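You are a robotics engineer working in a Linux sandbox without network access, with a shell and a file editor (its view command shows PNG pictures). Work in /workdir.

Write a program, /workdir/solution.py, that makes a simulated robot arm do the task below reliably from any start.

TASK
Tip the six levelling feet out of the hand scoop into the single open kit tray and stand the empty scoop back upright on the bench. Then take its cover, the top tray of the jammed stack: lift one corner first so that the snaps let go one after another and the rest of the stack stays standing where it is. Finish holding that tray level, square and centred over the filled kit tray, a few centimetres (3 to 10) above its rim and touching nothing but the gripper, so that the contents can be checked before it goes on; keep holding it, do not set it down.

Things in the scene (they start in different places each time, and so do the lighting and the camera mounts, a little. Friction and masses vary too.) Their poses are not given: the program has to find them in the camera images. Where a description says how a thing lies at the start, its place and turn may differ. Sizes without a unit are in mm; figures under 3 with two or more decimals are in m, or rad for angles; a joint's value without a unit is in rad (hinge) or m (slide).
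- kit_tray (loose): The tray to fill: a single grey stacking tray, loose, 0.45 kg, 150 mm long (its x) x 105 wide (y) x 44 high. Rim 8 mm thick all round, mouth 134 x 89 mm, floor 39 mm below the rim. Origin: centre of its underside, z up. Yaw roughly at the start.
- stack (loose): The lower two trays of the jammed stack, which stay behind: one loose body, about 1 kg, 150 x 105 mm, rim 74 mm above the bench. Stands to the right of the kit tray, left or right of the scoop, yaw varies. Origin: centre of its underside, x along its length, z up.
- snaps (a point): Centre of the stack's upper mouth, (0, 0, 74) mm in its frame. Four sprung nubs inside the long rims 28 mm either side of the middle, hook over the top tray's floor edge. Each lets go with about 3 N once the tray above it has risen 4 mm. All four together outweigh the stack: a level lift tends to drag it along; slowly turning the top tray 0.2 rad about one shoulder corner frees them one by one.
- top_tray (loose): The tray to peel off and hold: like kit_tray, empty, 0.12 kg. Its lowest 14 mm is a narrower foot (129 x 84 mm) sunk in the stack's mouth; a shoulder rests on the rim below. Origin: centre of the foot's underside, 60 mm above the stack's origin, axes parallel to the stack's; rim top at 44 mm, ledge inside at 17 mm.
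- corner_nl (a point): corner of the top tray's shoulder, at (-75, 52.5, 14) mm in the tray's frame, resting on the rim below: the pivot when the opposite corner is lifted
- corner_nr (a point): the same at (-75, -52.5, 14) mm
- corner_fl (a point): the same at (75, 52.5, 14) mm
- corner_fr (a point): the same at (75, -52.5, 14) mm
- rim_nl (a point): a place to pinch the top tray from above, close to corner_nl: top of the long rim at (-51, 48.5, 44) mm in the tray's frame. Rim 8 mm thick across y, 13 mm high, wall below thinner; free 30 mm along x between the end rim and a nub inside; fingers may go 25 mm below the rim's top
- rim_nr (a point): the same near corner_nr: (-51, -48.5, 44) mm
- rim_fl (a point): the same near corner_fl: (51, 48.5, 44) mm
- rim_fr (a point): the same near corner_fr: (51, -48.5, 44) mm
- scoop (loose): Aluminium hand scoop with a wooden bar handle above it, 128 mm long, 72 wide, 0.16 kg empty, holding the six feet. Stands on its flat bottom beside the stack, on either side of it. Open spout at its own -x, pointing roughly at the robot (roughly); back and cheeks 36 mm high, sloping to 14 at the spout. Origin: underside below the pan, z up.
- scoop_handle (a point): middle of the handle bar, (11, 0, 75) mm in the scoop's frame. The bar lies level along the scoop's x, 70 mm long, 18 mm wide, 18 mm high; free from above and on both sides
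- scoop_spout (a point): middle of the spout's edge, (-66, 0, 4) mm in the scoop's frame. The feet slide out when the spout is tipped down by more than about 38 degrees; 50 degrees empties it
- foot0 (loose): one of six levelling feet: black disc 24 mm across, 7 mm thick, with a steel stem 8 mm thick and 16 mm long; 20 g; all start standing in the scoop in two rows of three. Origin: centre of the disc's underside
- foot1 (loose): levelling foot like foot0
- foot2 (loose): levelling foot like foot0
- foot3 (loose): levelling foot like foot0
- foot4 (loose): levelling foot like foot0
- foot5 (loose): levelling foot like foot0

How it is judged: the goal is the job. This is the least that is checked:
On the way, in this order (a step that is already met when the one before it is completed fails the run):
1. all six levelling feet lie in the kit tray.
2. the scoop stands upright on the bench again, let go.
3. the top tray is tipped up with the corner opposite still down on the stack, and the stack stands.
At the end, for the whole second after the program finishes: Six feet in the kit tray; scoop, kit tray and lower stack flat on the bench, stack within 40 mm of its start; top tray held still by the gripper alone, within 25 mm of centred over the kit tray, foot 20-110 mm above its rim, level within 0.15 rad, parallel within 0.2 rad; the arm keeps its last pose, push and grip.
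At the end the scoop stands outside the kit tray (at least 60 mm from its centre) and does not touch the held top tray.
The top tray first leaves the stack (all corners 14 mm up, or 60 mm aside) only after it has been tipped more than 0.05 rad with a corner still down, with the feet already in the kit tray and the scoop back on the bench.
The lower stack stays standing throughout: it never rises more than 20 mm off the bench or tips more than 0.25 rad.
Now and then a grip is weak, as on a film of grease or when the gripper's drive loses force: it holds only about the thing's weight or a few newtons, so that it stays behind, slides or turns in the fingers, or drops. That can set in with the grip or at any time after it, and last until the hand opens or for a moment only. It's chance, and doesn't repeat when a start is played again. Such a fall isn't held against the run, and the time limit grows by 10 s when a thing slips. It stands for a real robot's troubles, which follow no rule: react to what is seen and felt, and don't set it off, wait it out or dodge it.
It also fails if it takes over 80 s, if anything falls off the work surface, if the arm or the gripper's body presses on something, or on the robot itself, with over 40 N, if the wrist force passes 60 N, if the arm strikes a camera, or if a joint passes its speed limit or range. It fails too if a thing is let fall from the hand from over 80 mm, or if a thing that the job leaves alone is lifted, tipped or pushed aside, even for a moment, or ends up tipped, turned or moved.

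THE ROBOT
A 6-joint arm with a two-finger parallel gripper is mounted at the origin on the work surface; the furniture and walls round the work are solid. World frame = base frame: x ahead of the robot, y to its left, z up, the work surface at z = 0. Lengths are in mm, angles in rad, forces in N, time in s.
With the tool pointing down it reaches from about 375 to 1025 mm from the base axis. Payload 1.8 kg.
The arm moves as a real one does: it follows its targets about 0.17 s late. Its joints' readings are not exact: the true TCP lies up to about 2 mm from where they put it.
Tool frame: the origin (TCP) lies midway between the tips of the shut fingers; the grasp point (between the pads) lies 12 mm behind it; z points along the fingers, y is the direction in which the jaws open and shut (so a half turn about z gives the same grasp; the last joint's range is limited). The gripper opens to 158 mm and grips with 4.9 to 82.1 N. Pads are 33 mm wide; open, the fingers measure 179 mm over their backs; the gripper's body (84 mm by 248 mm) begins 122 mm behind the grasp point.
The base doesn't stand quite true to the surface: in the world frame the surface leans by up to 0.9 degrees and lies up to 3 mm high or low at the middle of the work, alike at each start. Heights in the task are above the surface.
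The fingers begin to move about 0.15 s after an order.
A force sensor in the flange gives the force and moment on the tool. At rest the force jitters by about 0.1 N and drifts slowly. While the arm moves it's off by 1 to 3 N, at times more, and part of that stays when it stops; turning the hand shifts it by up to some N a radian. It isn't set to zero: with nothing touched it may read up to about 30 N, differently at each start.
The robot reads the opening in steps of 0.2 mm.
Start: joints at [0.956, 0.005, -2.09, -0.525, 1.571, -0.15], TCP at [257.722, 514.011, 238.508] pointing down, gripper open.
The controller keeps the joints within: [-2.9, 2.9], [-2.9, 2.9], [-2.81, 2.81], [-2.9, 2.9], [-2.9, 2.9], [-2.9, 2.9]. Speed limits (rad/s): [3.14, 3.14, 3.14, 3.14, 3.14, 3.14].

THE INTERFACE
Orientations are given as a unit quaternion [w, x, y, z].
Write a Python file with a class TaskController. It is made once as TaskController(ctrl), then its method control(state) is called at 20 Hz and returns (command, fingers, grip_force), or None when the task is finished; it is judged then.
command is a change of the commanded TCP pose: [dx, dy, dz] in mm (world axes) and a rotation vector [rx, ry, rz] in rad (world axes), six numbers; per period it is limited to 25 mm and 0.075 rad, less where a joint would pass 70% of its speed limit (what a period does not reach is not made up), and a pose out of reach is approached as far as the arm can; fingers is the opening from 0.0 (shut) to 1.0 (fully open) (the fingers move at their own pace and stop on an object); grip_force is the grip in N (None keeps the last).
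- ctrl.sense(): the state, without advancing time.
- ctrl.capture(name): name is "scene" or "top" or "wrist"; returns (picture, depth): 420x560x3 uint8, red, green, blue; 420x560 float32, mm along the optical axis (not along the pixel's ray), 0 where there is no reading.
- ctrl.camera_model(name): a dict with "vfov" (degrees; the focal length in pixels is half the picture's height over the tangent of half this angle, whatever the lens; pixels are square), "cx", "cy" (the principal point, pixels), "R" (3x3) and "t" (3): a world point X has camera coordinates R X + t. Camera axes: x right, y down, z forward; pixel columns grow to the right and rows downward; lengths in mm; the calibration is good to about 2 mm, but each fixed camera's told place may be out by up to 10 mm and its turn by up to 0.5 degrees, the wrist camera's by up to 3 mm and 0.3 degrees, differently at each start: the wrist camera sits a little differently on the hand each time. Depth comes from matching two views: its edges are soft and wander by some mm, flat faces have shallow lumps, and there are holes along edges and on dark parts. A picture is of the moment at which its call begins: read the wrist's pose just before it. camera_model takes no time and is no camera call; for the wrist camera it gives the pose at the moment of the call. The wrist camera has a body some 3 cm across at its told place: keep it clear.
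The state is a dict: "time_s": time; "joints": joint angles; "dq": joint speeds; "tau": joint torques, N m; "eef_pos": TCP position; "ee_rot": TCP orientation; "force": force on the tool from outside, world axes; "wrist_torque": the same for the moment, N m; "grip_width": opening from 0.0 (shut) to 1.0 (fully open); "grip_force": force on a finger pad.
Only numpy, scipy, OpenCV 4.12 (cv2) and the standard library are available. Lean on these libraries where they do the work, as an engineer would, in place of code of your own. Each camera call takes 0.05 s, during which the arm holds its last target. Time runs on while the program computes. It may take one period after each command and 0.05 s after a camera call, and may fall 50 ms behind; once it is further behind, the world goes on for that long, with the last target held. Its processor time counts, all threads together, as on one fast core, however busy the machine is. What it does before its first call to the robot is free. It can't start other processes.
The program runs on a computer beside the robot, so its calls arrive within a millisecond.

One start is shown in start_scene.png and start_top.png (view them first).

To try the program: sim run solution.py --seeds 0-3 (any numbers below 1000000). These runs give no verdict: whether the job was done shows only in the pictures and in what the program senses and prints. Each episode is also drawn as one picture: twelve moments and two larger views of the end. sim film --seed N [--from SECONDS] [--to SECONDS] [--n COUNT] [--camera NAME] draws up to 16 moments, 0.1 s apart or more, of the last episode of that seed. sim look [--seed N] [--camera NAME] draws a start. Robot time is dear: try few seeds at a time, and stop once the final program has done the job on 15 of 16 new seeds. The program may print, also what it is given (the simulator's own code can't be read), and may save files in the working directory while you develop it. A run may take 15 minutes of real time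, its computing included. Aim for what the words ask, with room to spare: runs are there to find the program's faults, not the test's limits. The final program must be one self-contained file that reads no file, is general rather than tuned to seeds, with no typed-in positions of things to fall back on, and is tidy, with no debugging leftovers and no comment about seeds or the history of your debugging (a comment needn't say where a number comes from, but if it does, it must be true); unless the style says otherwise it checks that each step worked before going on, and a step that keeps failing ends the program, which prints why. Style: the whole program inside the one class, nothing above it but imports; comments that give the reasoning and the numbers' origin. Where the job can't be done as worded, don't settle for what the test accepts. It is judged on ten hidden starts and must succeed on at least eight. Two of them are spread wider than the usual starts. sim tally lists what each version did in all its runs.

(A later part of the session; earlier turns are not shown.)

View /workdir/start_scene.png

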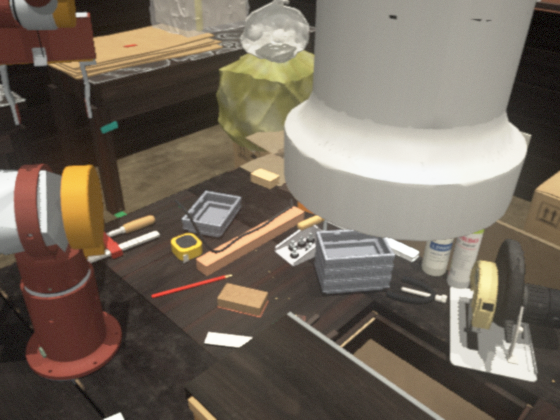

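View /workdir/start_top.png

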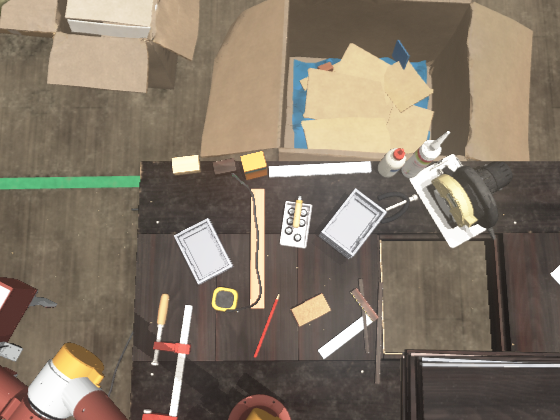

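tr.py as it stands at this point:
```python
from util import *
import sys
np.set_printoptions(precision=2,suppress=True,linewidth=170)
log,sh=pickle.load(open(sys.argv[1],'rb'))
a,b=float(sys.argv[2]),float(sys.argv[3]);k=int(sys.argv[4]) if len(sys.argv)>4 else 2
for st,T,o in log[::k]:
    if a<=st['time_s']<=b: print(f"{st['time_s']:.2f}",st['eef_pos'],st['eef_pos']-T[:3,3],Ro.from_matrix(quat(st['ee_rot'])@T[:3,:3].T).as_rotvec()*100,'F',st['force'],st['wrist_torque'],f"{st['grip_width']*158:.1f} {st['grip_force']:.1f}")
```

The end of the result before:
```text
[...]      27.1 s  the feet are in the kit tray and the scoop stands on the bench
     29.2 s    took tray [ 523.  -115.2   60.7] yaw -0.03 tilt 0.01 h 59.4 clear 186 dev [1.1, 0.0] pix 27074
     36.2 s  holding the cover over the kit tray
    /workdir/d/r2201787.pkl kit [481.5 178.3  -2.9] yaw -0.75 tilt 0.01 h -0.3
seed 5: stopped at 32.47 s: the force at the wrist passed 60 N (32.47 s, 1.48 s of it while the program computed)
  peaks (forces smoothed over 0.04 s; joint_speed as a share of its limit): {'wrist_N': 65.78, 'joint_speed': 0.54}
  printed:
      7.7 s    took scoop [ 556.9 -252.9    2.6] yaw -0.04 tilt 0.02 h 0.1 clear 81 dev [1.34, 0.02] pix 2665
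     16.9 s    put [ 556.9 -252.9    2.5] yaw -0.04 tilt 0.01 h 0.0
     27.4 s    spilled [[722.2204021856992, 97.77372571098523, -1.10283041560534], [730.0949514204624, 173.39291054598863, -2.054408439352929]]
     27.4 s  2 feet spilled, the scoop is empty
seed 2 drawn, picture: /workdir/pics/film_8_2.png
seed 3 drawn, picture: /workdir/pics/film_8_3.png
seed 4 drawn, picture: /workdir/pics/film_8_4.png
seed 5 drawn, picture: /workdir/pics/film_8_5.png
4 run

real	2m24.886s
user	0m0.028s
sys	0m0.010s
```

View /workdir/pics/film_8_5.png

```bash
cd /workdir; ls -la d; python3 tr.py d/r2201851.pkl 26.6 32.5; sim film --seed 3 --from 26.5 --to 29 --n 8 --camera wrist
```

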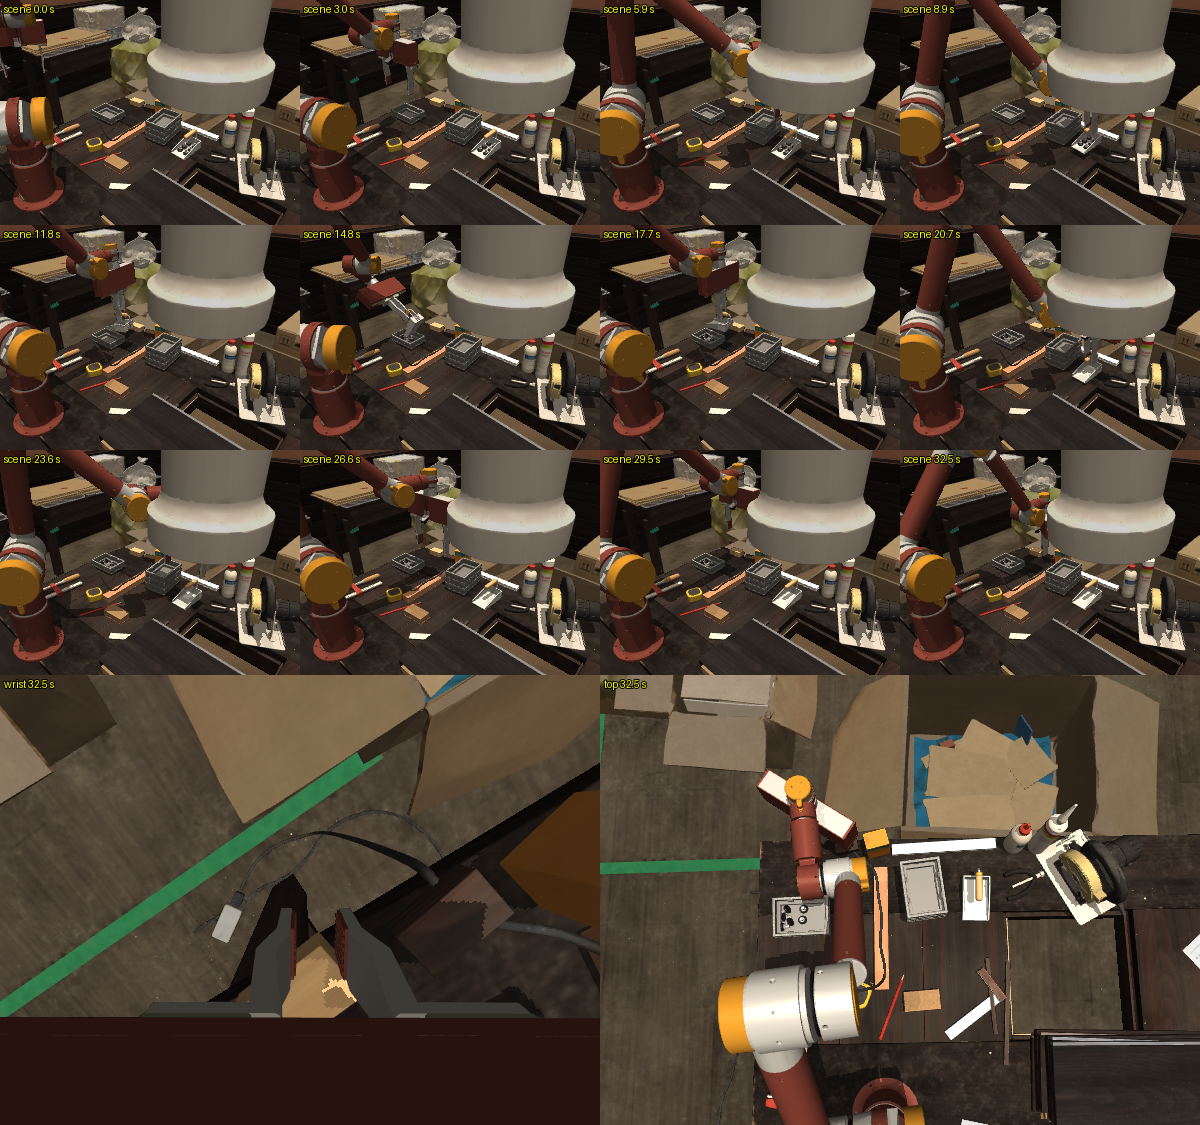

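```text
total 252216
drwxr-xr-x 2 agent agent     4096 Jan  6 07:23 .
drwxr-xr-x 4 agent agent     4096 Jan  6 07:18 ..
-rw-r--r-- 1 agent agent  6587408 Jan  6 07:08 p0_1799219309.04.pkl
-rw-r--r-- 1 agent agent 18375858 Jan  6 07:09 p1.pkl
-rw-r--r-- 1 agent agent 10023077 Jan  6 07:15 r2197268.pkl
-rw-r--r-- 1 agent agent 26793943 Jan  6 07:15 r2197557.pkl
-rw-r--r-- 1 agent agent 66333610 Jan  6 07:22 r2201787.pkl
-rw-r--r-- 1 agent agent 63022828 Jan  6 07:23 r2201851.pkl
-rw-r--r-- 1 agent agent 67108864 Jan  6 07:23 r2202039.pkl
26.66 [ 508.44 -257.77   86.25] [ 1.91 -0.03  0.24] [ 0.03 -0.23 -0.1 ] F [ -1.6   -3.32 -13.24] [ 0.61 -0.17  0.05] 104.7 60.0
26.76 [ 508.46 -257.76   86.25] [ 1.93 -0.02  0.24] [ 0.03 -0.23 -0.13] F [ -1.76  -3.31 -12.16] [ 0.68 -0.07 -0.  ] 104.7 60.0
26.91 [ 508.47 -257.75   86.24] [ 1.94 -0.01  0.19] [ 0.06 -0.2  -0.13] F [-2.92 -2.55 -9.61] [0.86 0.16 0.01] 104.7 60.0
27.01 [ 508.47 -257.76   86.24] [ 1.95 -0.03  0.03] [ 0.13 -0.06 -0.13] F [-3.11 -2.43 -9.28] [0.88 0.21 0.01] 104.7 60.0
27.11 [ 508.47 -257.75   86.23] [ 1.98 -0.04 -0.24] [ 0.24  0.1  -0.14] F [-3.46 -3.22 -9.1 ] [0.99 0.3  0.02] 104.7 60.0
27.21 [ 508.5  -257.75   86.25] [ 2.04 -0.06 -0.59] [ 0.37  0.29 -0.14] F [-2.52 -3.87 -8.87] [1.12 0.19 0.05] 104.7 60.0
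27.31 [ 508.52 -257.74   86.29] [ 2.1  -0.08 -1.02] [ 0.47  0.5  -0.14] F [-2.17 -3.83 -7.91] [1.19 0.17 0.04] 104.7 60.0
27.41 [ 508.54 -257.7    86.34] [ 2.18 -0.08 -1.54] [ 0.59  0.71 -0.15] F [-2.12 -3.98 -6.9 ] [1.32 0.31 0.04] 104.7 60.0
27.51 [ 508.58 -257.62   86.43] [ 2.28 -0.05 -2.16] [ 0.71  0.92 -0.17] F [-2.4  -3.52 -4.94] [1.56 0.58 0.01] 104.7 60.0
27.61 [ 508.59 -257.49   86.52] [ 2.37  0.03 -2.89] [ 0.82  1.14 -0.19] F [-2.4  -3.53 -3.6 ] [ 1.75  0.77 -0.02] 104.7 60.0
27.76 [ 508.6  -257.34   86.67] [ 2.47  0.12 -3.65] [ 0.84  1.2  -0.22] F [-0.74 -2.82 -4.  ] [ 1.65  0.49 -0.06] 104.7 60.0
27.86 [ 508.46 -257.24   87.19] [ 2.44  0.14 -4.04] [ 0.95  1.49 -0.23] F [-0.36 -3.22 -5.49] [ 1.52  0.34 -0.07] 104.7 60.0
27.96 [ 508.04 -257.06   87.66] [ 2.13  0.25 -4.49] [ 1.02  1.75 -0.26] F [ 0.31 -3.12 -7.24] [ 1.38  0.23 -0.1 ] 104.7 60.0
28.06 [ 507.53 -256.73   88.14] [ 1.75  0.49 -4.92] [ 1.11  1.98 -0.29] F [-0.13 -3.59 -8.31] [ 1.39  0.28 -0.11] 104.7 60.0
28.16 [ 507.03 -256.33   88.65] [ 1.38  0.79 -5.33] [ 1.17  2.18 -0.3 ] F [-0.58 -3.67 -8.94] [ 1.34  0.39 -0.09] 104.7 60.0
28.26 [ 506.52 -255.92   89.19] [ 1.03  1.1  -5.74] [ 1.23  2.37 -0.3 ] F [-0.86 -3.63 -8.83] [ 1.36  0.55 -0.06] 104.7 60.0
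28.36 [ 505.88 -255.36   89.87] [ 0.55  1.55 -5.94] [ 1.27  2.52 -0.14] F [ -1.39  -3.85 -11.  ] [ 1.18  0.6  -0.05] 104.7 60.0
28.51 [ 504.63 -254.46   91.1 ] [-0.54  2.34 -5.43] [1.1  2.28 0.05] F [ -1.15  -4.45 -18.29] [ 0.76  0.45 -0.01] 104.7 60.0
28.61 [ 504.02 -254.73   91.88] [-0.97  1.96 -5.24] [1.27 2.52 0.01] F [ -1.3   -3.45 -20.71] [0.67 0.58 0.04] 104.7 60.0
28.71 [ 506.74 -257.17   96.13] [ 1.92 -0.59 -1.64] [ 0.85  1.69 -0.14] F [ -0.55  -5.06 -15.  ] [ 0.47  0.14 -0.  ] 104.7 60.0
28.81 [ 508.3  -257.77   98.73] [ 3.66 -1.31  0.2 ] [ 0.75  1.15 -0.17] F [ -0.94  -2.68 -10.91] [ 0.73  0.1  -0.  ] 104.7 60.0
28.91 [ 507.7  -257.53   99.16] [ 3.24 -1.19 -0.11] [ 0.79  1.17 -0.17] F [ -1.44  -2.33 -11.84] [ 0.69 -0.07 -0.  ] 104.7 60.0
29.01 [ 506.77 -257.33   99.36] [ 2.48 -1.1  -0.59] [ 0.79  1.26 -0.2 ] F [ -1.06  -2.77 -12.37] [ 0.68 -0.01  0.02] 104.7 60.0
29.11 [ 506.   -257.21   99.71] [ 1.87 -1.09 -0.85] [ 0.74  1.29 -0.22] F [ -1.16  -3.45 -12.74] [0.66 0.08 0.02] 104.7 60.0
29.21 [ 505.12 -257.24   99.98] [ 1.14 -1.22 -1.1 ] [ 0.67  1.34 -0.27] F [ -2.08  -4.63 -13.53] [ 0.57  0.17 -0.  ] 104.7 60.0
29.36 [ 504.49 -257.24  100.69] [ 0.66 -1.31 -0.8 ] [ 0.47  1.08 -0.31] F [ -2.07  -4.36 -15.19] [ 0.43  0.25 -0.01] 104.7 60.0
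29.46 [ 504.95 -257.27  101.73] [ 1.24 -1.42 -0.09] [ 0.42  0.91 -0.29] F [ -1.95  -4.63 -14.58] [ 0.4   0.22 -0.01] 104.7 60.0
29.56 [ 505.08 -257.14  102.53] [ 1.47 -1.36  0.45] [ 0.33  0.71 -0.26] F [ -2.14  -4.23 -14.29] [ 0.44  0.25 -0.01] 104.7 60.0
29.66 [ 505.16 -257.02  103.28] [ 1.63 -1.3   1.02] [ 0.21  0.48 -0.24] F [ -2.44  -4.44 -14.75] [ 0.43  0.25 -0.01] 104.7 60.0
29.76 [ 505.05 -256.84  103.16] [ 1.59 -1.16  0.83] [ 0.16  0.35 -0.23] F [ -2.74  -4.35 -15.12] [ 0.44  0.27 -0.02] 104.7 60.0
29.86 [ 504.73 -256.51  102.64] [ 1.3  -0.85  0.33] [ 0.14  0.27 -0.22] F [ -2.49  -4.83 -15.38] [ 0.45  0.25 -0.02] 104.7 60.0
29.96 [ 504.63 -256.44  102.42] [ 1.21 -0.79  0.22] [ 0.06  0.13 -0.22] F [ -2.68  -5.17 -15.03] [ 0.44  0.26 -0.02] 104.7 60.0
30.11 [ 504.56 -256.41  102.16] [ 1.15 -0.75 -0.04] [-0.03 -0.03 -0.22] F [ -2.4   -4.85 -14.79] [ 0.43  0.29 -0.02] 104.7 60.0
30.21 [ 504.58 -256.41  102.11] [ 1.17 -0.75 -0.09] [-0.05 -0.07 -0.21] F [ -2.4   -4.5  -14.52] [ 0.45  0.32 -0.01] 104.7 60.0
30.31 [ 504.59 -256.41  102.09] [ 1.17 -0.75 -0.11] [-0.06 -0.08 -0.21] F [ -2.38  -4.96 -14.28] [ 0.46  0.33 -0.02] 104.7 60.0
30.46 [ 504.58 -256.4   102.08] [ 1.17 -0.74 -0.95] [-0.06 -0.08 -0.21] F [ -2.68  -4.74 -14.32] [ 0.43  0.32 -0.01] 104.7 60.0
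30.56 [ 504.58 -256.4   102.08] [ 1.17 -0.75 -3.05] [-0.06 -0.08 -0.21] F [ -2.27  -4.81 -14.1 ] [ 0.43  0.31 -0.01] 104.7 60.0
30.66 [ 504.58 -256.41  102.08] [ 1.17 -0.75 -5.44] [-0.06 -0.08 -0.21] F [ -2.31  -4.6  -14.05] [ 0.42  0.31 -0.01] 104.7 60.0
30.76 [ 504.03 -256.22  102.83] [ 0.62 -0.57 -6.26] [-0.03  0.03 -0.23] F [ -1.98  -4.62 -15.2 ] [ 0.31  0.3  -0.02] 104.7 60.0
30.86 [ 503.53 -255.57  104.85] [ 0.12  0.09 -4.45] [ 0.1   0.11 -0.21] F [ -2.42  -4.95 -14.87] [ 0.45  0.28 -0.01] 104.7 60.0
30.96 [ 503.18 -255.29  106.57] [-0.24  0.37 -2.74] [ 0.12  0.13 -0.21] F [ -2.45  -5.   -14.63] [0.44 0.27 0.  ] 104.7 60.0
31.06 [ 503.   -255.08  107.25] [-0.41  0.57 -2.06] [ 0.14  0.14 -0.2 ] F [ -1.71  -4.61 -15.05] [0.46 0.27 0.  ] 104.7 60.0
31.21 [ 503.39 -255.38  107.86] [-0.03  0.28 -4.02] [ 0.12  0.11 -0.2 ] F [ -1.86  -4.89 -14.9 ] [ 0.47  0.27 -0.02] 104.7 60.0
31.31 [ 503.78 -255.77  108.66] [ 0.37 -0.11 -9.74] [ 0.08  0.07 -0.21] F [ -1.62  -4.68 -15.13] [ 0.44  0.26 -0.01] 104.7 60.0
31.41 [ 503.5  -255.58  111.13] [  0.09   0.07 -14.67] [ 0.16  0.19 -0.22] F [ -2.2   -4.28 -15.46] [ 0.45  0.3  -0.01] 104.7 60.0
31.51 [ 504.06 -255.93  117.68] [  0.65  -0.27 -12.96] [ 0.06  0.04 -0.21] F [ -1.87  -4.27 -15.64] [ 0.47  0.28 -0.01] 104.7 60.0
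31.61 [ 504.82 -256.43  125.36] [ 1.41 -0.77 -6.68] [-0.11 -0.19 -0.2 ] F [ -1.99  -4.65 -15.16] [ 0.44  0.25 -0.01] 104.7 60.0
31.71 [ 505.15 -256.64  130.36] [ 1.74 -0.99 -6.78] [-0.19 -0.31 -0.2 ] F [ -1.8   -4.4  -14.09] [ 0.42  0.24 -0.01] 104.7 60.0
31.81 [ 504.13 -256.05  131.98] [  0.72  -0.39 -11.53] [ 0.02 -0.   -0.22] F [ -1.69  -4.58 -15.52] [ 0.46  0.3  -0.01] 104.7 60.0
31.91 [ 503.79 -255.74  136.16] [  0.38  -0.08 -10.17] [ 0.11  0.12 -0.21] F [ -2.61  -3.83 -15.71] [ 0.47  0.29 -0.01] 104.7 60.0
32.01 [ 504.77 -256.37  142.74] [ 1.05 -3.67 -3.45] [-0.15 -0.26  0.16] F [ -2.27  -3.71 -14.61] [ 0.44  0.26 -0.02] 104.7 60.0
32.11 [ 504.95 -256.56  146.02] [  0.31 -12.63   0.24] [-0.41 -0.63  1.22] F [ -1.59  -5.07 -15.08] [ 0.42  0.24 -0.02] 104.7 60.0
32.21 [ 504.08 -255.2   146.04] [ -2.07 -25.66   0.95] [-0.52 -0.86  2.  ] F [ -3.1   -5.66 -15.88] [ 0.28  0.4  -0.05] 104.7 60.0
32.31 [ 507.02 -248.02  147.69] [ -1.19 -38.11   3.53] [-0.95 -1.57  3.22] F [ -0.94  -4.97 -14.  ] [ 0.32  0.21 -0.02] 104.7 60.0
32.41 [ 509.11 -234.31  147.52] [ -1.67 -48.8    4.52] [-1.26 -1.96  4.5 ] F [ -2.52  -5.79 -14.46] [ 0.33  0.24 -0.04] 104.7 60.0
picture: /workdir/pics/part_1_3.png
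```

View /workdir/pics/part_1_3.png

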